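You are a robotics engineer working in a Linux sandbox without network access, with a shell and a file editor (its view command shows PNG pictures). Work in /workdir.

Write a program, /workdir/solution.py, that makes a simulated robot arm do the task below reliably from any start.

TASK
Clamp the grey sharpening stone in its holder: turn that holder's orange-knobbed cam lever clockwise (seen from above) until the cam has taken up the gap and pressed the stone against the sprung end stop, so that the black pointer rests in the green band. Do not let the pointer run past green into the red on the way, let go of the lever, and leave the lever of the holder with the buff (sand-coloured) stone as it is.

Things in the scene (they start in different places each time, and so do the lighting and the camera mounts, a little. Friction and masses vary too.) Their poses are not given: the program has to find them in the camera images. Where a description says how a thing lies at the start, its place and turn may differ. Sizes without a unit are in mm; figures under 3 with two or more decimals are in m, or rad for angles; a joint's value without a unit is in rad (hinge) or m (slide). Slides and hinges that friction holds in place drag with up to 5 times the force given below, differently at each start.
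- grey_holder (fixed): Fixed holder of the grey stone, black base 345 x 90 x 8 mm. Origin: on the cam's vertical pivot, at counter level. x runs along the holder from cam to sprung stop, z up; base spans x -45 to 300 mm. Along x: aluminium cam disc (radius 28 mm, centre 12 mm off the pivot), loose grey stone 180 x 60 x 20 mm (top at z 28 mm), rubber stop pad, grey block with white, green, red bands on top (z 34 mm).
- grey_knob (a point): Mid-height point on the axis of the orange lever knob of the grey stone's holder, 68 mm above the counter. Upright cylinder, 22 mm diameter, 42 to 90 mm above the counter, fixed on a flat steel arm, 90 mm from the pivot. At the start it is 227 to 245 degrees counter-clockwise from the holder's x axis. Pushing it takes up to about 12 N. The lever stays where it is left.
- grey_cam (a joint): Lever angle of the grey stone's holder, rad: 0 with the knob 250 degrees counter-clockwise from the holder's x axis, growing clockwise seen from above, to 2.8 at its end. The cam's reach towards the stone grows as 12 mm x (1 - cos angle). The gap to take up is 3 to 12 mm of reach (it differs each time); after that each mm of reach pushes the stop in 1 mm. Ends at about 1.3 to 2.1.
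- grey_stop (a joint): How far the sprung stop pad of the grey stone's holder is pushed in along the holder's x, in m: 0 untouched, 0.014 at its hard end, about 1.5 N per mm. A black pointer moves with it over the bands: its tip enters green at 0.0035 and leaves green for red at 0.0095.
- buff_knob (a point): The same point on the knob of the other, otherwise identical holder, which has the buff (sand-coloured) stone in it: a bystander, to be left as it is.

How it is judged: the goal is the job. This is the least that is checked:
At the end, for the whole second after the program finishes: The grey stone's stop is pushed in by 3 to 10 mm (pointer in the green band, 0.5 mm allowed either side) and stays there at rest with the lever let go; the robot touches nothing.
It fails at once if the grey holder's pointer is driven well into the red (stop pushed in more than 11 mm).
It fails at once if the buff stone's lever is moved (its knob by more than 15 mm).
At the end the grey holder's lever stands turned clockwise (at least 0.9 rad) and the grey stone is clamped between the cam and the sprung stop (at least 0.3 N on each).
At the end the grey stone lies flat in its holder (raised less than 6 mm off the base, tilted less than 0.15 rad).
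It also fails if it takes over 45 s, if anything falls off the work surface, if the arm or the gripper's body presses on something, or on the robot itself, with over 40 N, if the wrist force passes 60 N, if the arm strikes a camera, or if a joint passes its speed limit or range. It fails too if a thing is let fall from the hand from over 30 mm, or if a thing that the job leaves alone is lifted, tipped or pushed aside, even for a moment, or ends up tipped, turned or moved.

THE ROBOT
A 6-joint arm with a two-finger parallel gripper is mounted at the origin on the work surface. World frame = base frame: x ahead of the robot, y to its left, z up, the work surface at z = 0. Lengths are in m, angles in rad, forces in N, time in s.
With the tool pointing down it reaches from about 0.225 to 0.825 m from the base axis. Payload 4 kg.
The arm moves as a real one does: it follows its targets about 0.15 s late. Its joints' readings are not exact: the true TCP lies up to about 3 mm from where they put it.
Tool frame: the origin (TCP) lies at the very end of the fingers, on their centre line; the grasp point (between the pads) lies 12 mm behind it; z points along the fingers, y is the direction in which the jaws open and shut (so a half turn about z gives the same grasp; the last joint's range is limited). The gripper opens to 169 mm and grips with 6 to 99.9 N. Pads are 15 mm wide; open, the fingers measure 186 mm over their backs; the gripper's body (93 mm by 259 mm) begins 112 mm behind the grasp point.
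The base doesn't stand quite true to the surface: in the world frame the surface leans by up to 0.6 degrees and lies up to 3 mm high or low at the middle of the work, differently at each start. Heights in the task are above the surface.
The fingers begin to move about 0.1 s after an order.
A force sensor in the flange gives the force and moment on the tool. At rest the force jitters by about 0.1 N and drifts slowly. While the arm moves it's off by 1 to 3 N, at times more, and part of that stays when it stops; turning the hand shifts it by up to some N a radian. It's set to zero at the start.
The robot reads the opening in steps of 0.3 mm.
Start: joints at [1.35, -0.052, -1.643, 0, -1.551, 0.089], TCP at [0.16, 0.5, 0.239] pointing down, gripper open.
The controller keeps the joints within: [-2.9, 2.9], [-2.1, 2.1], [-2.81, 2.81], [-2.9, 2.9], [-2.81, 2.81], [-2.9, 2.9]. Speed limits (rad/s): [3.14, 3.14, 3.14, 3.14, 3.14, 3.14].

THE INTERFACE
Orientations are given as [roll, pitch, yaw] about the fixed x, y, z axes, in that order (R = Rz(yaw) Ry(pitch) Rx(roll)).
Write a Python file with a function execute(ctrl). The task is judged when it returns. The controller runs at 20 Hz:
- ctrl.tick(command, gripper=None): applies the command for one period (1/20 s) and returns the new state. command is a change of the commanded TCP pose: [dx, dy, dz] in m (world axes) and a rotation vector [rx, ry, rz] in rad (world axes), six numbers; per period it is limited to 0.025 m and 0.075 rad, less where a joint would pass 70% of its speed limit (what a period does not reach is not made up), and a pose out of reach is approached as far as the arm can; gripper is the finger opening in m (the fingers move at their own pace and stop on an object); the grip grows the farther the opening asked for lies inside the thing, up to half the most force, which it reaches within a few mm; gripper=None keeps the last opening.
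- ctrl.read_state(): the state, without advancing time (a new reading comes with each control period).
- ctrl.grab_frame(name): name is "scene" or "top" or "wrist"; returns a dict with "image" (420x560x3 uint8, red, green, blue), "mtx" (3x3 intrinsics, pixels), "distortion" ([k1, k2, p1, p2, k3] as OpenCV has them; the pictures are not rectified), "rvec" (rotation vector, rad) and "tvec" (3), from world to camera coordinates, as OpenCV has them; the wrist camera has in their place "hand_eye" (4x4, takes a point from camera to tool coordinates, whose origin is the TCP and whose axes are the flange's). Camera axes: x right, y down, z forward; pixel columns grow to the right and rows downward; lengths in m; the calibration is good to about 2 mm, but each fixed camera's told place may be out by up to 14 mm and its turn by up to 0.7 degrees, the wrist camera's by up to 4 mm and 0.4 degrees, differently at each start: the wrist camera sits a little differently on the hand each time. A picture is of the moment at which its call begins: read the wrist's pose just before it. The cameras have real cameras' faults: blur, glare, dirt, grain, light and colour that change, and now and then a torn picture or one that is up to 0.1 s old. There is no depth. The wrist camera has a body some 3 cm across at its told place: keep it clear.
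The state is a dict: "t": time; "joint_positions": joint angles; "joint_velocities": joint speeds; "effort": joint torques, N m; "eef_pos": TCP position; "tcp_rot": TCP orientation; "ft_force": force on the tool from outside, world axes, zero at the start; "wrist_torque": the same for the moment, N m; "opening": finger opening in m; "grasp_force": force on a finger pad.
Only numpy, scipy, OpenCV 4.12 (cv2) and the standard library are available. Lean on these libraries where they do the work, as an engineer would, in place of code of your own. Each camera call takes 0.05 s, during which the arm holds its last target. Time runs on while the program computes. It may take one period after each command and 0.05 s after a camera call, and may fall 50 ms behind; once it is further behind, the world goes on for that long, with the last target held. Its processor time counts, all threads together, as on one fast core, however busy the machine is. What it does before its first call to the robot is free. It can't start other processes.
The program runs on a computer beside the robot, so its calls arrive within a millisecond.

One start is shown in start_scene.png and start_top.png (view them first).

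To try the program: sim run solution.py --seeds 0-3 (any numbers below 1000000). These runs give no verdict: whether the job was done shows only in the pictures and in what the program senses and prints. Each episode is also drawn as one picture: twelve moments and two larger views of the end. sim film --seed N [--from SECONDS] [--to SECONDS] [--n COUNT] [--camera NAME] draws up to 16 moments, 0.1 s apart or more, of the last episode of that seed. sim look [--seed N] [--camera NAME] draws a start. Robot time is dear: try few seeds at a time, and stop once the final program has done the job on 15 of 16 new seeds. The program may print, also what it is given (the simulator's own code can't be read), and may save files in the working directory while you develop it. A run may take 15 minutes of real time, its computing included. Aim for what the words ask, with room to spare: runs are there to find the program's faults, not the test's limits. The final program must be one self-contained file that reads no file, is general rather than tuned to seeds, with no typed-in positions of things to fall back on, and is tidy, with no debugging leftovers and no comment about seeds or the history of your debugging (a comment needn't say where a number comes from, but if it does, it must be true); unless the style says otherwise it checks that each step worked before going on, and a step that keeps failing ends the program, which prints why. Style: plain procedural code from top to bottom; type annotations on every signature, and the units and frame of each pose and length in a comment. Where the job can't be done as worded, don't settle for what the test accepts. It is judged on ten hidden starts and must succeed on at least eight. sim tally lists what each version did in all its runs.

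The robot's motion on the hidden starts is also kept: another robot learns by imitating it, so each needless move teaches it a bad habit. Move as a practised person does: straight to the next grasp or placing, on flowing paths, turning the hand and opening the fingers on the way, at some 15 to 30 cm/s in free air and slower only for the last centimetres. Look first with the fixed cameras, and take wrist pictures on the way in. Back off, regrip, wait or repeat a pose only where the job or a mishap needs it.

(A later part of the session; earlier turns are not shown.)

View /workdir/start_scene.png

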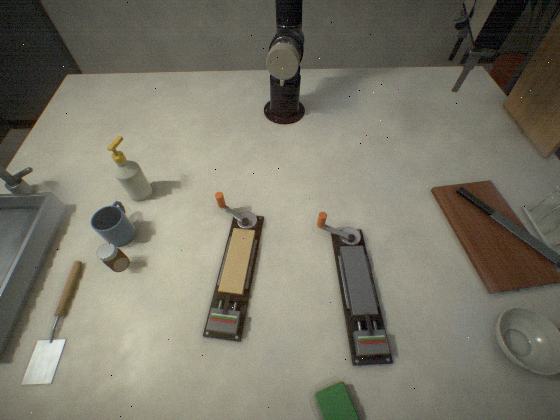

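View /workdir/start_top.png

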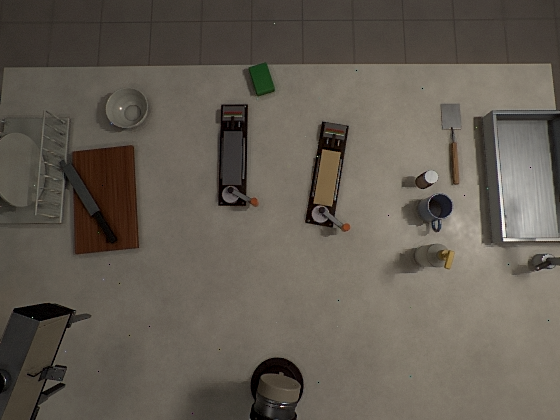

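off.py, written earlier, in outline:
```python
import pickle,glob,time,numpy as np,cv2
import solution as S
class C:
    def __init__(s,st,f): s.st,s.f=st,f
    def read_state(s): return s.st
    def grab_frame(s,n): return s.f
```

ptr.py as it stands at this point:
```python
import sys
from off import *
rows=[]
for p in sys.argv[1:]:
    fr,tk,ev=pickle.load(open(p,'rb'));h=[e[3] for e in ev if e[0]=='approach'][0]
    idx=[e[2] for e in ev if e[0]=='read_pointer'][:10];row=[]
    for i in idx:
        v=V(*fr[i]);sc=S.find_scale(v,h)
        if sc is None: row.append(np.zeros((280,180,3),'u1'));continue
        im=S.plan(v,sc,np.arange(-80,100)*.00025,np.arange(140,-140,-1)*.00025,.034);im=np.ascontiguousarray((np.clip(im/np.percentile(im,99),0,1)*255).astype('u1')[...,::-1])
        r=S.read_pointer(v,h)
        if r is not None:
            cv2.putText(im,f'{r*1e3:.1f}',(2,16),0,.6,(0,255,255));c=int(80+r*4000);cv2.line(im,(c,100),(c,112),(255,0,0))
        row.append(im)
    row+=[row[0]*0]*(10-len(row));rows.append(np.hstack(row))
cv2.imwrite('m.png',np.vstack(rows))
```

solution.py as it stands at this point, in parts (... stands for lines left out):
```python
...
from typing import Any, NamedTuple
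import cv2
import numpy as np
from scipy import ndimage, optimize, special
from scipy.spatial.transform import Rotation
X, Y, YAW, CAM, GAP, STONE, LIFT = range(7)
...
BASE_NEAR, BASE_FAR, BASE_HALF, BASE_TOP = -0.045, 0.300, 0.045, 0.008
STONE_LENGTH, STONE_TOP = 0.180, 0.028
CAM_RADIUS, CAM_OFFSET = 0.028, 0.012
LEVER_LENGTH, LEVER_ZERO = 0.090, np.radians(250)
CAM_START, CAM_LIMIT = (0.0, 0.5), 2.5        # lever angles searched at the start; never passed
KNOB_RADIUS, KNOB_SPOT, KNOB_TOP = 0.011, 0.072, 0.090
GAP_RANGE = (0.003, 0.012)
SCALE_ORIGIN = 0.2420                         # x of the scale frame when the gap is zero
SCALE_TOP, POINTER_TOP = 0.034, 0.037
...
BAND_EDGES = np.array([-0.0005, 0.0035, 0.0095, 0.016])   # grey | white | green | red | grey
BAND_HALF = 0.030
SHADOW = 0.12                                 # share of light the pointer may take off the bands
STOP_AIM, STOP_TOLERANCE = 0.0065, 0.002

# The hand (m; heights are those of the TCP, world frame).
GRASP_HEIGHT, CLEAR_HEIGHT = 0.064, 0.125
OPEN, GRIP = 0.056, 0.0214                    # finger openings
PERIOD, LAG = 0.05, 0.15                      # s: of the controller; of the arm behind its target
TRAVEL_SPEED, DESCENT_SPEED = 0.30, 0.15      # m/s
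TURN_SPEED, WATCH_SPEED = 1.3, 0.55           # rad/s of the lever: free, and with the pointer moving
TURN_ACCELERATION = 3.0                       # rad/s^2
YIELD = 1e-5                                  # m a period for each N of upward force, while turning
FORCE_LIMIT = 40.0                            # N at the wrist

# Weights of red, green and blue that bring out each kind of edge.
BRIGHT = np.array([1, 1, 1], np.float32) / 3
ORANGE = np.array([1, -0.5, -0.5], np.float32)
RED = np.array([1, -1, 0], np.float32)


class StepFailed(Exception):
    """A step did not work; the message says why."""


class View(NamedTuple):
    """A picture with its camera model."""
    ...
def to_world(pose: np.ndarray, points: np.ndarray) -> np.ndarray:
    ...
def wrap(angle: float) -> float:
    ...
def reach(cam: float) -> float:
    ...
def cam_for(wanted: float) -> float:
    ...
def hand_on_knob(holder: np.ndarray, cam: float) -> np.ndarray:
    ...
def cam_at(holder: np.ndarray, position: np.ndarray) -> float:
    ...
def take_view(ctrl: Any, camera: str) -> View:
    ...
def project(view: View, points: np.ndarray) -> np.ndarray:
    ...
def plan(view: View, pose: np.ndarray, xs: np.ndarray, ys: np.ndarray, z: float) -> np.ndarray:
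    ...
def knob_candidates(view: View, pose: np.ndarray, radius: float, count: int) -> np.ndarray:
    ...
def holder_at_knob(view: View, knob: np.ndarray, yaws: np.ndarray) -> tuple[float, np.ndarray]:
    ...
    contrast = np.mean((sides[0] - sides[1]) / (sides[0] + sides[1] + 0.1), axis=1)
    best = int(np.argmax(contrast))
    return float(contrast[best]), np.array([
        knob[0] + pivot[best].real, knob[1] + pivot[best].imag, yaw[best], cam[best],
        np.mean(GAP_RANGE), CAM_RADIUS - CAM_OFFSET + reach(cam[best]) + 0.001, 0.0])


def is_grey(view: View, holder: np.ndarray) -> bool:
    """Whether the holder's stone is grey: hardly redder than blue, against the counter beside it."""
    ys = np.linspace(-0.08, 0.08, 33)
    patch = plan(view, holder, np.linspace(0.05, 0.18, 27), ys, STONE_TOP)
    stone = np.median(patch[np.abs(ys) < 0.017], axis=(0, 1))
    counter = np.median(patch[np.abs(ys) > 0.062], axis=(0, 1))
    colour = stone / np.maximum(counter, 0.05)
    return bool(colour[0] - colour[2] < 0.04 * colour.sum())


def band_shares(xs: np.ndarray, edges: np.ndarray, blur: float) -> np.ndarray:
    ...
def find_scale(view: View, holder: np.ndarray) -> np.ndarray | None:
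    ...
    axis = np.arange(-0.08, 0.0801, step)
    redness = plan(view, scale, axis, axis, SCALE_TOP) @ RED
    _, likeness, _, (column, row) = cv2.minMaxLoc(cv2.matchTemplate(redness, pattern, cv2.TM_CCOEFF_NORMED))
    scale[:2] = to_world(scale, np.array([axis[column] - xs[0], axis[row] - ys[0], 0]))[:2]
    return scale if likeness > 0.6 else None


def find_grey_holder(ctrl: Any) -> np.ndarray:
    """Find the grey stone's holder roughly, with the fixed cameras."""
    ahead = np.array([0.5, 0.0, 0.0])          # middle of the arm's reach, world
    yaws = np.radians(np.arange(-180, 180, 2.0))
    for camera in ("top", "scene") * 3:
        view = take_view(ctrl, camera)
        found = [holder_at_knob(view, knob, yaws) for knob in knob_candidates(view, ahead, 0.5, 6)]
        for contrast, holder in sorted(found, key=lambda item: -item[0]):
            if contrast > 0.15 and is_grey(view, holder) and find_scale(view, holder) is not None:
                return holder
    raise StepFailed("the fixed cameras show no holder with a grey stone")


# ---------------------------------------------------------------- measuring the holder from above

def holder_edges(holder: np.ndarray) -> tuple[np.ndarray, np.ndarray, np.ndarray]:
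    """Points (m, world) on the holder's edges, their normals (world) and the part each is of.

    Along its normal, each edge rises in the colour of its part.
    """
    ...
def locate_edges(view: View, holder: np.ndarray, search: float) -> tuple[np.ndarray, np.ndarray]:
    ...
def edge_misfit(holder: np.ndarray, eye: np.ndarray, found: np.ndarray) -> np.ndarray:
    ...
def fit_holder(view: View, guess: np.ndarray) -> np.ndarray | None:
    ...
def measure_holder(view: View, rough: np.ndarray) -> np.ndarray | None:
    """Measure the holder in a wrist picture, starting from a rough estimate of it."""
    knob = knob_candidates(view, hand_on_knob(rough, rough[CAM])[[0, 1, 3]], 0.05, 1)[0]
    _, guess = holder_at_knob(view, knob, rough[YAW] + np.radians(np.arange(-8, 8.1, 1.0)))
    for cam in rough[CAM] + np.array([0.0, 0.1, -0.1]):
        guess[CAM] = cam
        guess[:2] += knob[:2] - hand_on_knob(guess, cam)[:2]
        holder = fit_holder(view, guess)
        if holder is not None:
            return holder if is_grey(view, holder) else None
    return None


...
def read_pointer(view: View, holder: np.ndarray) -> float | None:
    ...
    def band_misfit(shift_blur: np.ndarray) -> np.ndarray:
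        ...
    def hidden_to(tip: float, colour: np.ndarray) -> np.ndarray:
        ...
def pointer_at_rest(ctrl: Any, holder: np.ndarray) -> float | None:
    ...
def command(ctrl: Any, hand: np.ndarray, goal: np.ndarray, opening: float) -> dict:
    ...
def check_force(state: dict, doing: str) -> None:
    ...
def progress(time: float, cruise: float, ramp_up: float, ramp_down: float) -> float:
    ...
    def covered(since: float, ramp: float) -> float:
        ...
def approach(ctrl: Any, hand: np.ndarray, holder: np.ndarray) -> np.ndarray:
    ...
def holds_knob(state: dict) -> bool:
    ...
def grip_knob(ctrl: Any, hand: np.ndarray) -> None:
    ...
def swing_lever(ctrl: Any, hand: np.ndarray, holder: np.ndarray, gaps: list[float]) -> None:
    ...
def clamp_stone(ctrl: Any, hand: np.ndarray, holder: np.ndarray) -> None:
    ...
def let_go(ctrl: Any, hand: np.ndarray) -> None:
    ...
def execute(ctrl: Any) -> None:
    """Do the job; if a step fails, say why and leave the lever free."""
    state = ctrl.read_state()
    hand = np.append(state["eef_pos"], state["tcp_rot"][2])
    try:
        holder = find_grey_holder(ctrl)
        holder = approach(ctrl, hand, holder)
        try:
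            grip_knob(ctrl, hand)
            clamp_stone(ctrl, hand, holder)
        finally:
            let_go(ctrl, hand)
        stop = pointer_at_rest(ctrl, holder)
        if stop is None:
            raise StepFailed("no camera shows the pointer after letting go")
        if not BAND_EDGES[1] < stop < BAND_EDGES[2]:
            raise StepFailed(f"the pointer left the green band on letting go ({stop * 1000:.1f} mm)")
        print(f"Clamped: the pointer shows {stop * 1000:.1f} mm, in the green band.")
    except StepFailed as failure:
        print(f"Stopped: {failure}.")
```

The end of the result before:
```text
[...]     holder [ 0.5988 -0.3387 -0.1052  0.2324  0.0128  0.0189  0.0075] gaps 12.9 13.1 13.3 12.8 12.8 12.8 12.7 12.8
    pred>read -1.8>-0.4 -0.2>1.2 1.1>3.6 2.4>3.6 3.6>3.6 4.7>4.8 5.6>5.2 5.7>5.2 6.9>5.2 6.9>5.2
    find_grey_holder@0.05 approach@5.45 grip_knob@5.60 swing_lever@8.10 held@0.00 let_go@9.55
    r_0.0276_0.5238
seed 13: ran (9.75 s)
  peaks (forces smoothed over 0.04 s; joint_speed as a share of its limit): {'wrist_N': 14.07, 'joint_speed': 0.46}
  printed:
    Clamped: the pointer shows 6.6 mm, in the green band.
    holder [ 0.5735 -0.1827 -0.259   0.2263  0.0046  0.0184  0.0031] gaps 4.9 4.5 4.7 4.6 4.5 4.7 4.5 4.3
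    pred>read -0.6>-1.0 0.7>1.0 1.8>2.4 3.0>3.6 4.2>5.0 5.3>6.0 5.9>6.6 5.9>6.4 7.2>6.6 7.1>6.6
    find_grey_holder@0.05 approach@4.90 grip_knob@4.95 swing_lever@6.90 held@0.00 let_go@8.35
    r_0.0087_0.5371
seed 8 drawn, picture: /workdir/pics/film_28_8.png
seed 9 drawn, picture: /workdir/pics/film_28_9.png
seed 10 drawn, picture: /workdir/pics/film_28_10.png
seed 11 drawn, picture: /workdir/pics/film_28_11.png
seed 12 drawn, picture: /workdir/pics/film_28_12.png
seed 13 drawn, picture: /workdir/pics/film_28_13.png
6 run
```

```bash
cd /workdir; cat > held.py <<'E'
import sys
from off import *
from scipy.ndimage import gaussian_filter1d as gf
T=[];B=[]
def stone(v,h):
    sc=S.find_scale(v,h)
    if sc is None:return np.nan
    ys=np.arange(-.022,.0221,.001);xs=np.arange(.004,.016,.0001);p=S.plan(v,sc,xs,ys,.034)[abs(ys)>.009].mean(0)@S.RED
    x0=xs[gf(p,15,order=1).argmax()]-.0095
    xs=np.arange(-.064,-.030,.0001);p=(S.plan(v,sc,xs,ys,.028)[abs(ys)>.009].mean(0)@S.BRIGHT)**2
    return (xs[gf(p,10,order=1)[:-25].argmin()]-x0+.046)*1e3
for p in sys.argv[1:]:
    fr,tk,ev=pickle.load(open(p,'rb'));h=[e[3] for e in ev if e[0]=='approach'][0]
    print(p,f'gap {h[4]*1e3:.1f} start {stone(V(*([f for f in fr if f[0]=="top"][0])),h):.1f} |',*[f'{stone(V(*fr[e[2]]),h):.1f}/'+('-' if (r:=S.read_pointer(V(*fr[e[2]]),h)) is None else f'{r*1e3:.1f}') for e in ev if e[0]=='read_pointer'])
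    for e in ev:
        if e[0]=='held':
            v=V(*fr[e[2]]);T.append(cv2.resize((np.clip(v.image[200:290,240:315]/1.3,0,1)**.7*255).astype('u1')[...,::-1],None,fx=3,fy=3,interpolation=cv2.INTER_CUBIC))
if T:
    T+=[T[0]*0]*(-len(T)%8);cv2.imwrite('m2.png',np.vstack([np.hstack(T[i:i+8]) for i in range(0,len(T),8)]))
E
python3 held.py $(ls -tr d/r_*); python3 ptr.py d/r_0.0276* d/r_0.0480* d/r_0.0633*
```

View /workdir/m2.png

View /workdir/m.png

View /workdir/pics/film_28_12.png

```text
d/r_0.0423_0.5357.pkl gap 9.5 start -7.8 | -1.6/-0.6 0.2/-0.4 1.0/1.2 2.7/2.8 3.7/4.6 5.0/5.0 5.2/5.2 5.2/5.2 5.2/5.2
d/r_0.0302_0.5340.pkl gap 7.7 start -6.6 | -4.2/-1.0 -2.9/-0.6 -2.1/1.2 -0.8/2.8 0.7/4.2 1.7/4.8 2.2/6.0 2.4/5.8 2.2/6.0 2.4/5.4
d/r_0.0240_0.5179.pkl gap 7.8 start -5.0 | -1.6/-0.2 -0.6/0.6 0.8/2.8 1.9/3.6 3.7/4.8 3.5/5.2 3.3/5.4 3.6/5.4
d/r_0.0282_0.5087.pkl gap 10.3 start -7.9 | 0.3/0.0 1.5/0.8 2.7/3.0 4.1/3.8 5.1/5.2 5.5/5.4 5.5/5.4 5.5/5.6 5.5/5.4
d/r_0.0470_0.5307.pkl gap 5.0 start -3.9 | -2.3/-0.6 -0.6/0.2 0.1/2.2 1.6/3.0 2.7/4.2 4.1/6.2 4.7/7.8 4.6/7.8 4.8/7.6 4.9/7.2
d/r_0.0152_0.5266.pkl gap 9.9 start -8.0 | -4.8/-0.8 -2.9/-0.6 -1.4/0.2 -0.2/2.2 1.2/3.4 2.3/4.6 3.7/6.6 4.2/6.8 4.2/6.8 4.3/7.0 4.3/7.0
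d/r_0.0038_0.5181.pkl gap 6.9 start -4.5 | -0.7/0.0 0.5/1.4 1.7/2.8 2.8/4.0 4.0/5.4 5.0/7.0 5.1/7.2 5.1/7.2 5.1/7.0
d/r_0.0291_0.5253.pkl gap 11.0 start -8.2 | -1.1/-0.6 0.1/0.6 1.7/2.0 2.7/3.6 3.8/4.0 5.0/5.4 6.1/6.2 6.1/6.4 6.3/6.2 6.3/6.2
d/r_0.0121_0.5152.pkl gap 7.8 start -5.1 | -2.3/-0.8 -0.3/0.0 0.9/1.8 2.2/3.2 3.4/4.2 4.8/6.0 5.4/6.4 5.3/6.4 5.3/6.4 5.4/6.4
d/r_0.0633_0.5243.pkl gap 7.6 start -6.9 | -2.0/-0.8 -0.4/-0.4 0.8/1.4 2.0/3.0 3.3/4.0 4.7/5.6 5.4/6.6 5.5/6.6 5.5/6.6 5.5/6.8
d/r_0.0480_0.5044.pkl gap 9.2 start -7.5 | -2.4/-0.2 -1.4/-0.2 0.2/1.4 1.1/2.8 2.8/4.4 3.3/5.6 4.5/5.8 4.6/6.2 4.7/6.2 4.7/6.2
d/r_0.0100_0.5439.pkl gap 9.6 start -7.6 | -1.3/-1.0 0.2/0.4 1.6/2.4 2.9/3.8 4.2/5.0 5.2/6.0 5.7/6.8 5.7/7.2 5.7/7.2 5.8/6.8
d/r_0.0087_0.5371.pkl gap 4.6 start -2.0 | -1.0/-1.0 0.3/1.0 1.3/2.4 2.4/3.6 3.7/5.0 4.9/6.0 5.4/6.6 5.4/6.4 5.6/6.6 5.5/6.6
d/r_0.0276_0.5238.pkl gap 12.8 start -8.8 | -0.9/-0.4 0.4/1.2 1.9/3.6 3.1/3.6 4.3/3.6 5.3/4.8 6.3/5.2 6.3/5.2 6.4/5.2 6.4/5.2
```

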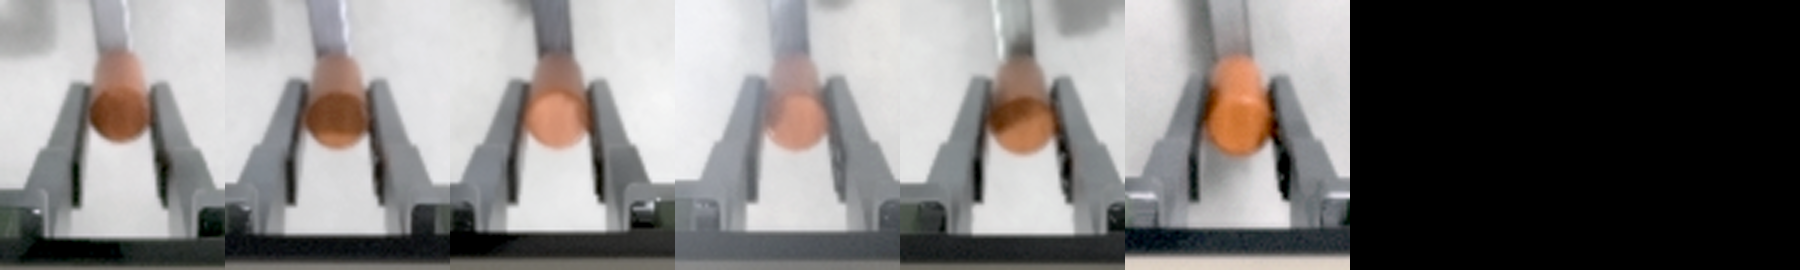

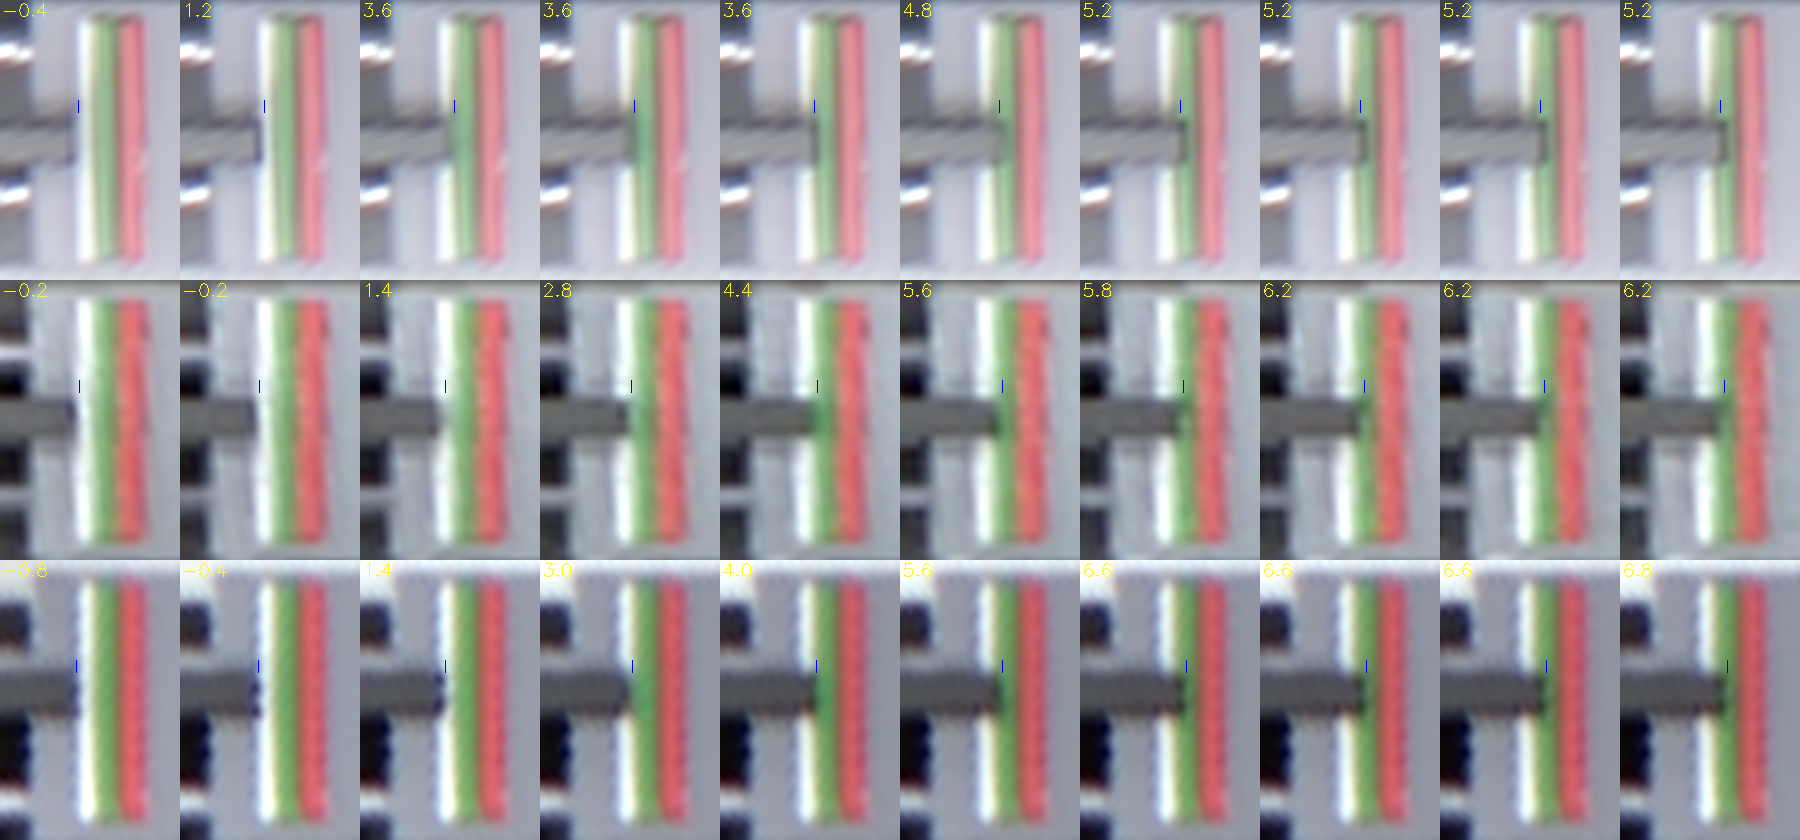

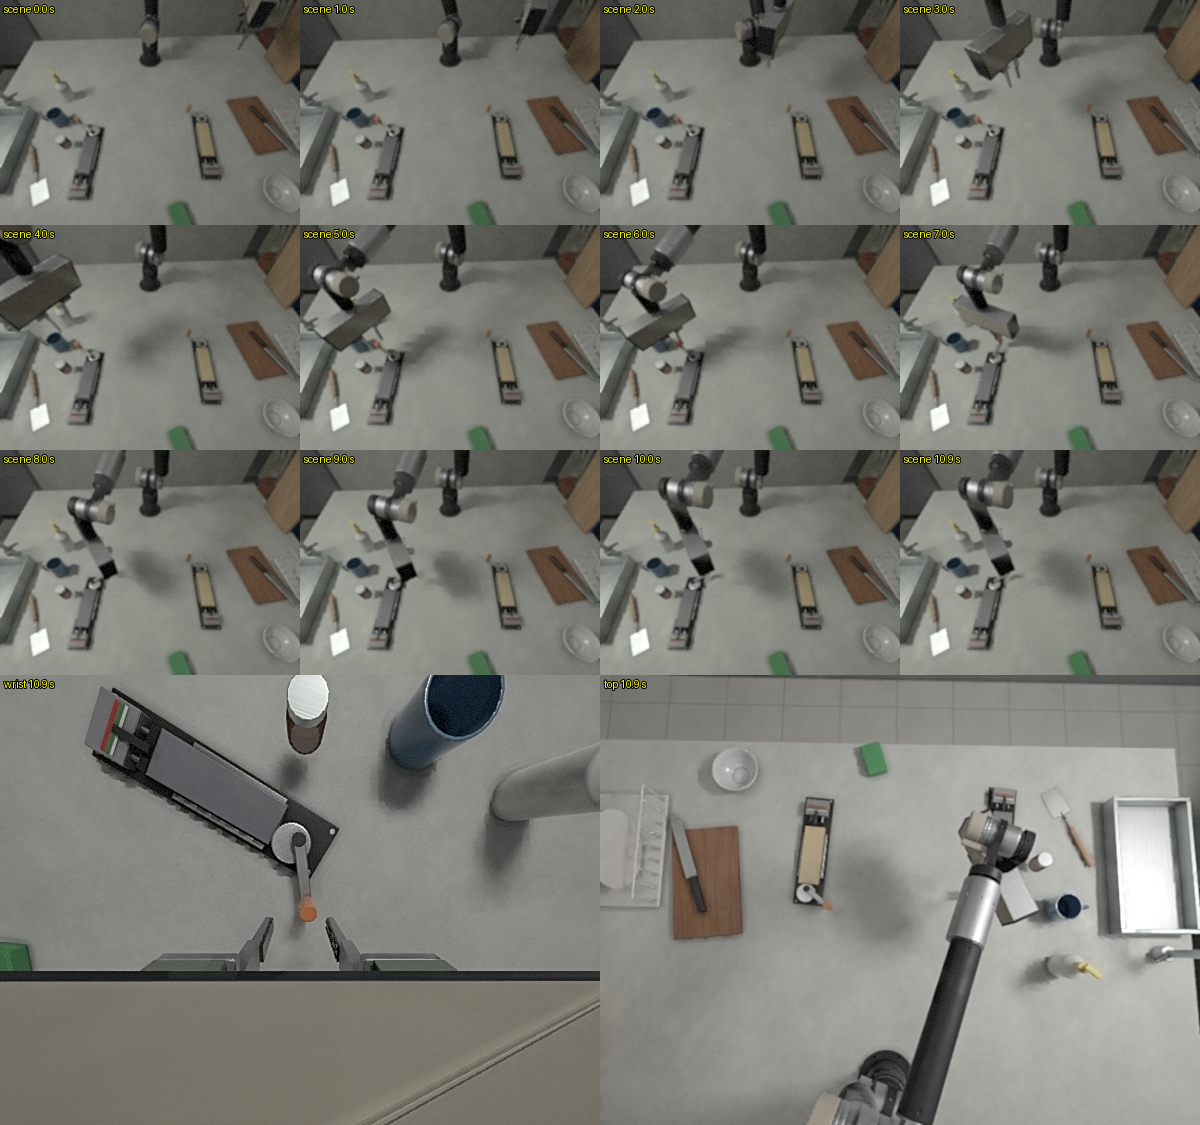

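```bash
cd /workdir; python3 - <<'E'
s=open('solution.py').read()
def rep(a,b):
    global s
    assert s.count(a)==1,a
    s=s.replace(a,b)
rep('''def is_grey(view: View, holder: np.ndarray) -> bool:
    """Whether the holder's stone is grey: hardly redder than blue, against the counter beside it."""''','''def buffness(view: View, holder: np.ndarray) -> float:
    """How much redder than blue the stone is, against the counter beside it: about 0 for grey."""''')
rep('return bool(colour[0] - colour[2] < 0.04 * colour.sum())','return float((colour[0] - colour[2]) / max(colour.sum(), 0.05))')
rep('return holder if is_grey(view, holder) else None','return holder if buffness(view, holder) < GREY_LIMIT else None')
rep('RED = np.array([1, -1, 0], np.float32)\n','RED = np.array([1, -1, 0], np.float32)\nGREY_LIMIT = 0.04                             # a stone of greater buffness is not the grey one\n')
a=s.index('def find_grey_holder');b=s.index('# ---------------------------------------------------------------- measuring')
s=s[:a]+'''def find_holders(view: View) -> list[np.ndarray]:
    """The holders in a fixed camera's view, roughly: an orange knob, a black base and the bands."""
    ahead = np.array([0.5, 0.0, 0.0])          # middle of the arm's reach (m, world), yaw 0
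    yaws = np.radians(np.arange(-180, 180, 2.0))
    found = [holder_at_knob(view, knob, yaws) for knob in knob_candidates(view, ahead, 0.5, 6)]
    found.sort(key=lambda item: -item[0])
    holders: list[np.ndarray] = []
    for contrast, holder in found:
        new = all(np.linalg.norm(holder[:2] - other[:2]) > 0.1 for other in holders)
        if new and contrast > max(0.12, 0.5 * found[0][0]) and find_scale(view, holder) is not None:
            holders.append(holder)
    return holders[:2]


def find_grey_holder(ctrl: Any) -> np.ndarray:
    """Find the grey stone's holder roughly, with the fixed cameras."""
    for attempt, camera in enumerate(("top", "scene") * 3):
        view = take_view(ctrl, camera)
        holders = find_holders(view)
        # Comparing both stones is surest; later attempts make do with one.
        if len(holders) >= (2 if attempt < 2 else 1):
            holder = min(holders, key=lambda item: buffness(view, item))
            if buffness(view, holder) < GREY_LIMIT:
                return holder
    raise StepFailed("the fixed cameras show no holder with a grey stone")


'''+s[b:]
rep('0.056, 0.0214','0.050, 0.0214')
rep('''        holder = approach(ctrl, hand, holder)
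        try:
''','''        try:
            holder = approach(ctrl, hand, holder)
''')
open('solution.py','w').write(s)
E
mkdir -p lk; for s in $(seq 100 149); do for c in top scene; do f=$(sim look --seed $s --camera $c | sed 's/picture: //'); mv $f lk/${c}_$s.png; done; done
cat > off6.py <<'E'
from off import *
s,fr=pickle.load(open(sorted(glob.glob('d/g_*'))[3],'rb'))
for sd in range(100,150):
    o=[]
    for c in('top','scene'):
        f=dict(fr[c][0]);f['image']=cv2.imread(f'lk/{c}_{sd}.png')[...,::-1].copy();v=V(c,s,f);t=time.process_time();H=S.find_holders(v);t=time.process_time()-t
        o.append(c+' '+' '.join(f'({h[0]:.2f},{h[1]:+.2f},{h[2]:+.2f} b{S.buffness(v,h):+.3f} p{"-" if (r:=S.read_pointer(v,h)) is None else round(r*1e3,1)})' for h in sorted(H,key=lambda h:S.buffness(v,h))))
    print(sd,' | '.join(o))
E
python3 off6.py
```

```text
100 top (0.49,+0.21,-0.10 b-0.034 p-0.3) (0.58,-0.16,-0.10 b+0.134 p0.6) | scene (0.61,-0.18,-0.10 b+0.112 p-0.4)
101 top (0.65,-0.14,+0.07 b-0.035 p0.5) (0.62,+0.15,-0.35 b+0.134 p-0.9) | scene (0.62,-0.12,+0.03 b-0.034 p-0.8) (0.59,+0.18,-0.38 b+0.107 p-1.0)
102 top (0.47,+0.27,+0.00 b-0.029 p-0.5) (0.61,-0.21,+0.10 b+0.121 p-0.6) | scene (0.43,+0.26,+0.03 b-0.017 p-1.6) (0.59,-0.23,+0.17 b+0.123 p-0.6)
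103 top (0.56,-0.31,+0.07 b-0.027 p0.7) (0.54,+0.18,-0.14 b+0.131 p-0.2) | scene (0.56,-0.32,+0.03 b-0.031 p-1.2) (0.51,+0.17,-0.14 b+0.103 p-0.4)
104 top (0.54,-0.19,+0.00 b+0.155 p-0.7) | scene (0.55,+0.33,-0.21 b-0.026 p-1.2) (0.51,-0.18,-0.03 b+0.105 p-1.6)
105 top (0.53,-0.19,-0.21 b+0.140 p-0.3) | scene (0.59,+0.22,-0.03 b-0.026 p-1.6) (0.54,-0.16,-0.24 b+0.123 p-1.0)
106 top (0.56,-0.24,+0.03 b-0.045 p-0.1) (0.60,+0.15,-0.17 b+0.130 p-0.3) | scene (0.50,-0.23,+0.07 b-0.041 p-0.6) (0.58,+0.17,-0.14 b+0.079 p0.0)
107 top (0.71,+0.20,-0.07 b-0.029 p0.6) (0.57,-0.24,+0.14 b+0.137 p0.2) | scene (0.65,+0.21,-0.07 b-0.026 p-0.2) (0.50,-0.25,+0.14 b+0.111 p-0.6)
108 top (0.49,+0.13,-0.10 b-0.027 p-3.5) (0.49,-0.25,-0.03 b+0.109 p-1.2) | scene (0.50,+0.17,-0.14 b-0.039 p-2.2) (0.52,-0.22,-0.07 b+0.102 p-1.8)
109 top (0.47,-0.11,-0.03 b-0.028 p0.7) (0.62,+0.22,-0.21 b+0.131 p0.1) | scene (0.46,-0.10,-0.07 b-0.015 p-1.2) (0.58,+0.24,-0.24 b+0.104 p-1.0)
110 top (0.49,-0.19,+0.10 b-0.001 p-0.1) (0.60,+0.18,+0.24 b+0.136 p0.7) | scene (0.46,-0.16,+0.14 b-0.009 p-1.4) (0.57,+0.23,+0.28 b+0.121 p-1.4)
111 top (0.59,+0.09,+0.03 b-0.017 p0.8) (0.59,-0.21,+0.03 b+0.135 p-0.2) | scene (0.57,+0.11,-0.03 b-0.039 p-0.8) (0.54,-0.20,-0.03 b+0.108 p-0.6)
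112 top (0.47,+0.29,-0.07 b-0.020 p-1.0) (0.54,-0.21,+0.07 b+0.131 p-1.5) | scene (0.42,+0.33,-0.10 b-0.035 p-2.8) (0.51,-0.18,+0.03 b+0.116 p-1.6)
113 top (0.83,-0.14,-0.10 b-0.001 p-) | scene (0.65,+0.26,+0.07 b-0.035 p-0.8) (0.55,-0.13,-0.28 b+0.103 p-1.0)
114 top  | scene (0.43,-0.14,+0.28 b-0.023 p-0.8) (0.53,+0.18,+0.00 b+0.114 p-1.2)
115 top (0.48,-0.26,+0.03 b-0.038 p-0.5) (0.63,+0.19,+0.28 b+0.089 p-0.0) | scene (0.46,-0.26,+0.03 b-0.036 p-1.4) (0.59,+0.20,+0.31 b+0.109 p-1.5)
116 top (0.58,+0.23,+0.10 b-0.038 p0.1) (0.53,-0.20,+0.07 b+0.090 p-0.0) | scene (0.57,+0.22,+0.10 b-0.017 p-0.8) (0.53,-0.20,+0.03 b+0.111 p-1.2)
117 top (0.48,+0.25,+0.00 b-0.026 p-0.3) (0.51,-0.22,+0.03 b+0.144 p-0.6) | scene (0.49,+0.27,+0.07 b-0.022 p-0.8) (0.54,-0.21,+0.03 b+0.122 p-2.0)
118 top (0.58,-0.17,-0.03 b-0.035 p0.8) (0.63,+0.25,+0.10 b+0.113 p0.2) | scene (0.54,-0.13,-0.14 b-0.012 p-1.0) (0.62,+0.29,+0.03 b+0.034 p-1.0)
119 top (0.64,+0.21,-0.17 b-0.027 p-0.2) (0.58,-0.31,-0.07 b+0.132 p0.4) | scene (0.60,+0.28,-0.21 b-0.034 p-1.4) (0.57,-0.27,-0.14 b+0.096 p-1.6)
120 top (0.57,+0.11,-0.07 b-0.036 p0.5) (0.58,-0.16,-0.10 b+0.124 p-1.0) | scene (0.54,+0.13,-0.03 b-0.034 p-1.2) (0.57,-0.15,-0.07 b+0.091 p-1.6)
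121 top (0.57,+0.24,+0.14 b-0.028 p-1.2) (0.58,-0.15,+0.17 b+0.154 p-0.9) | scene (0.59,+0.25,+0.07 b-0.026 p-2.2) (0.56,-0.15,+0.10 b+0.121 p-2.8)
122 top  | scene (0.55,+0.22,-0.14 b-0.032 p-3.0) (0.56,-0.18,+0.03 b+0.102 p-1.2)
123 top (0.55,+0.15,-0.10 b+0.128 p-2.0) | scene (0.49,-0.13,+0.14 b-0.035 p-0.8) (0.53,+0.16,-0.03 b+0.087 p-2.0)
124 top  | scene (0.59,-0.08,+0.28 b-0.023 p-1.2) (0.54,+0.20,+0.24 b+0.070 p-1.0)
125 top (0.54,+0.17,-0.17 b-0.030 p0.3) (0.54,-0.19,+0.38 b+0.119 p-3.9) | scene (0.53,+0.20,-0.17 b-0.030 p0.0) (0.54,-0.15,+0.35 b+0.106 p-1.2)
126 top (0.60,+0.26,+0.14 b-0.019 p-0.5) (0.55,-0.28,+0.31 b+0.122 p-0.3) | scene (0.55,+0.31,+0.10 b-0.019 p-1.4) (0.50,-0.27,+0.31 b+0.119 p-2.4)
127 top (0.55,+0.15,+0.24 b+0.001 p0.2) (0.54,-0.19,+0.21 b+0.109 p-0.6) | scene (0.56,+0.15,+0.31 b-0.023 p-1.4) (0.56,-0.19,+0.24 b+0.120 p-1.6)
128 top (0.47,-0.21,-0.10 b-0.031 p-0.1) (0.64,+0.15,+0.17 b+0.142 p0.2) | scene (0.57,+0.18,+0.14 b+0.104 p-0.8)
129 top (0.68,-0.25,+0.17 b-0.022 p1.1) (0.57,+0.13,-0.21 b+0.144 p0.4) | scene (0.65,-0.23,+0.14 b-0.027 p-0.8) (0.58,+0.16,-0.21 b+0.121 p-1.0)
130 top (0.59,-0.19,-0.17 b-0.048 p0.4) (0.54,+0.15,+0.10 b+0.120 p0.1) | scene (0.60,-0.20,-0.21 b-0.040 p-1.2)
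131 top (0.57,+0.12,-0.17 b-0.045 p0.2) (0.57,-0.20,+0.31 b+0.127 p0.2) | scene (0.52,+0.14,-0.07 b-0.035 p-1.2) (0.56,-0.18,+0.42 b+0.095 p-0.6)
132 top (0.56,-0.22,+0.14 b-0.041 p-0.4) (0.49,+0.22,+0.24 b+0.094 p0.3) | scene (0.51,-0.22,+0.14 b-0.045 p-1.2) (0.46,+0.23,+0.28 b+0.085 p-1.0)
133 top (0.57,+0.11,+0.03 b-0.038 p0.5) (0.57,-0.23,+0.31 b+0.153 p0.5) | scene (0.58,+0.16,+0.03 b-0.012 p-0.6) (0.61,-0.19,+0.31 b+0.112 p-1.6)
134 top (0.54,-0.16,+0.31 b-0.040 p-0.3) (0.61,+0.23,+0.10 b+0.133 p0.1) | scene (0.53,-0.18,+0.31 b-0.038 p-1.0) (0.60,+0.22,+0.14 b+0.111 p-0.4)
135 top (0.49,+0.20,+0.14 b-0.030 p-0.2) (0.52,-0.23,+0.21 b+0.130 p-0.3) | scene (0.46,+0.20,+0.24 b-0.027 p0.6) (0.52,-0.25,+0.31 b+0.106 p-0.6)
136 top (0.57,+0.20,+0.17 b-0.030 p0.4) (0.60,-0.15,-0.28 b+0.135 p0.3) | scene (0.54,+0.21,+0.21 b-0.024 p-0.6) (0.60,-0.15,-0.28 b+0.110 p-0.4)
137 top (0.52,+0.11,-0.07 b-0.031 p0.1) (0.61,-0.18,-0.31 b+0.114 p-0.1) | scene (0.47,+0.16,-0.07 b-0.035 p-1.4) (0.55,-0.14,-0.31 b+0.103 p-1.4)
138 top (0.54,+0.22,+0.28 b-0.031 p-0.4) (0.62,-0.15,-0.35 b+0.146 p-0.7) | scene (0.52,+0.22,+0.31 b-0.032 p-1.8) (0.58,-0.15,-0.31 b+0.110 p-1.0)
139 top (0.65,+0.27,-0.24 b-0.028 p-0.7) (0.55,-0.29,+0.00 b+0.086 p-0.5) | scene (0.60,+0.29,-0.21 b-0.029 p-2.0) (0.55,-0.28,+0.00 b+0.091 p-1.6)
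140 top (0.62,+0.24,-0.24 b-0.005 p-1.5) (0.56,-0.15,-0.14 b+0.130 p-1.0) | scene (0.57,+0.26,-0.21 b-0.032 p-2.0) (0.57,-0.16,-0.10 b+0.112 p-1.8)
141 top (0.59,-0.32,-0.24 b-0.041 p0.3) (0.56,+0.19,-0.03 b+0.128 p0.3) | scene (0.55,-0.30,-0.21 b-0.040 p-0.2) (0.55,+0.20,+0.03 b+0.077 p-0.4)
142 top (0.82,+0.21,-0.07 b-0.000 p-) | scene (0.52,-0.06,+0.31 b-0.025 p-0.6) (0.47,+0.17,+0.07 b+0.083 p0.4)
143 top (0.50,+0.23,+0.10 b-0.043 p-1.0) (0.57,-0.21,-0.24 b+0.118 p-0.5) | scene (0.44,+0.28,+0.07 b-0.046 p-1.4) (0.55,-0.18,-0.24 b+0.069 p0.0)
144 top (0.54,-0.31,-0.35 b-0.021 p0.3) (0.55,+0.20,+0.10 b+0.121 p0.2) | scene (0.58,-0.34,-0.35 b-0.028 p-1.2) (0.55,+0.18,+0.14 b+0.103 p-0.4)
145 top (0.50,+0.08,-0.28 b-0.030 p0.1) (0.57,-0.19,+0.24 b+0.137 p0.4) | scene (0.53,+0.09,-0.28 b-0.024 p-0.6) (0.53,-0.18,+0.17 b+0.104 p-0.6)
146 top  | scene (0.45,+0.16,+0.07 b+0.000 p-2.4) (0.62,-0.24,-0.03 b+0.066 p-1.4)
147 top (0.47,-0.21,+0.17 b-0.010 p0.0) (0.58,+0.20,+0.28 b+0.152 p-0.1) | scene (0.51,-0.21,+0.17 b-0.030 p-1.2) (0.59,+0.21,+0.38 b+0.121 p-1.3)
148 top (0.64,-0.14,+0.00 b-0.010 p-0.9) (0.52,+0.15,+0.17 b+0.145 p-0.3) | scene (0.62,-0.12,-0.03 b-0.028 p-1.6) (0.51,+0.19,+0.14 b+0.123 p-1.4)
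149 top  | scene (0.60,+0.11,-0.21 b-0.019 p-1.4) (0.56,-0.23,+0.38 b+0.123 p-0.8)
```

```bash
cd /workdir; cat > off7.py <<'E'
from off import *
s,fr=pickle.load(open(sorted(glob.glob('d/g_*'))[3],'rb'));T=[]
for c,sd in [('top',i) for i in(104,105,113,114,122,123,124,142,146,149)]+[('scene',100),('scene',128)]:
    f=dict(fr[c][0]);im=cv2.imread(f'lk/{c}_{sd}.png');f['image']=im[...,::-1].copy();v=V(c,s,f)
    K=S.knob_candidates(v,np.array([.5,0,0]),.5,6);o=[]
    for k in K:
        ct,h=S.holder_at_knob(v,k,yaws);o.append(f'{ct:.2f}{"B" if S.find_scale(v,h) is not None else "-"}')
        cv2.circle(im,tuple(S.project(v,np.array([[k[0],k[1],.072]]))[0].astype(int).tolist()),8,(255,0,0))
        if ct>.2:cv2.polylines(im,[S.project(v,S.to_world(h,np.array([[-.045,-.045,0],[.3,-.045,0],[.3,.045,0],[-.045,.045,0]]))).astype('i4')],True,(0,255,0))
    print(c,sd,*o);T.append(cv2.resize(im[40:280,140:420] if c=='top' else im[150:390,140:420],None,fx=1.6,fy=1.6,interpolation=cv2.INTER_CUBIC))
cv2.imwrite('m.png',np.vstack([np.hstack(T[i:i+4]) for i in(0,4,8)]))
E
python3 off7.py
```

View /workdir/m.png

```text
top 104 0.67B 1.15- 0.37- 0.09- 0.09- 0.09-
top 105 0.54B 0.27B 0.16- 0.10- 0.07- 0.11-
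top 113 0.65B 0.56B 0.13- 6.13B 0.15- 0.11-
top 114 0.49B 0.95- 0.15- 2.53- 0.14- 0.19-
top 122 0.70B 0.27B 2.48- 0.29- 0.08- 0.13-
top 123 0.49B 0.24B 0.12- 0.09- 0.10- 0.20-
top 124 0.78- 0.59B 0.13- 0.15- 5.38- 0.10-
top 142 0.60B 0.58B 0.43- 0.35- 1.22B 1.43-
top 146 0.46B 1.24- 0.16- 0.09- 0.10- 0.19-
top 149 0.66B 0.78- 0.14- 0.16- 36.89- 0.08-
scene 100 0.27B 0.16B 0.07- 0.07- 0.33B 0.11-
scene 128 0.17B 0.09B 0.05- 0.05- 0.08- 0.03-
```

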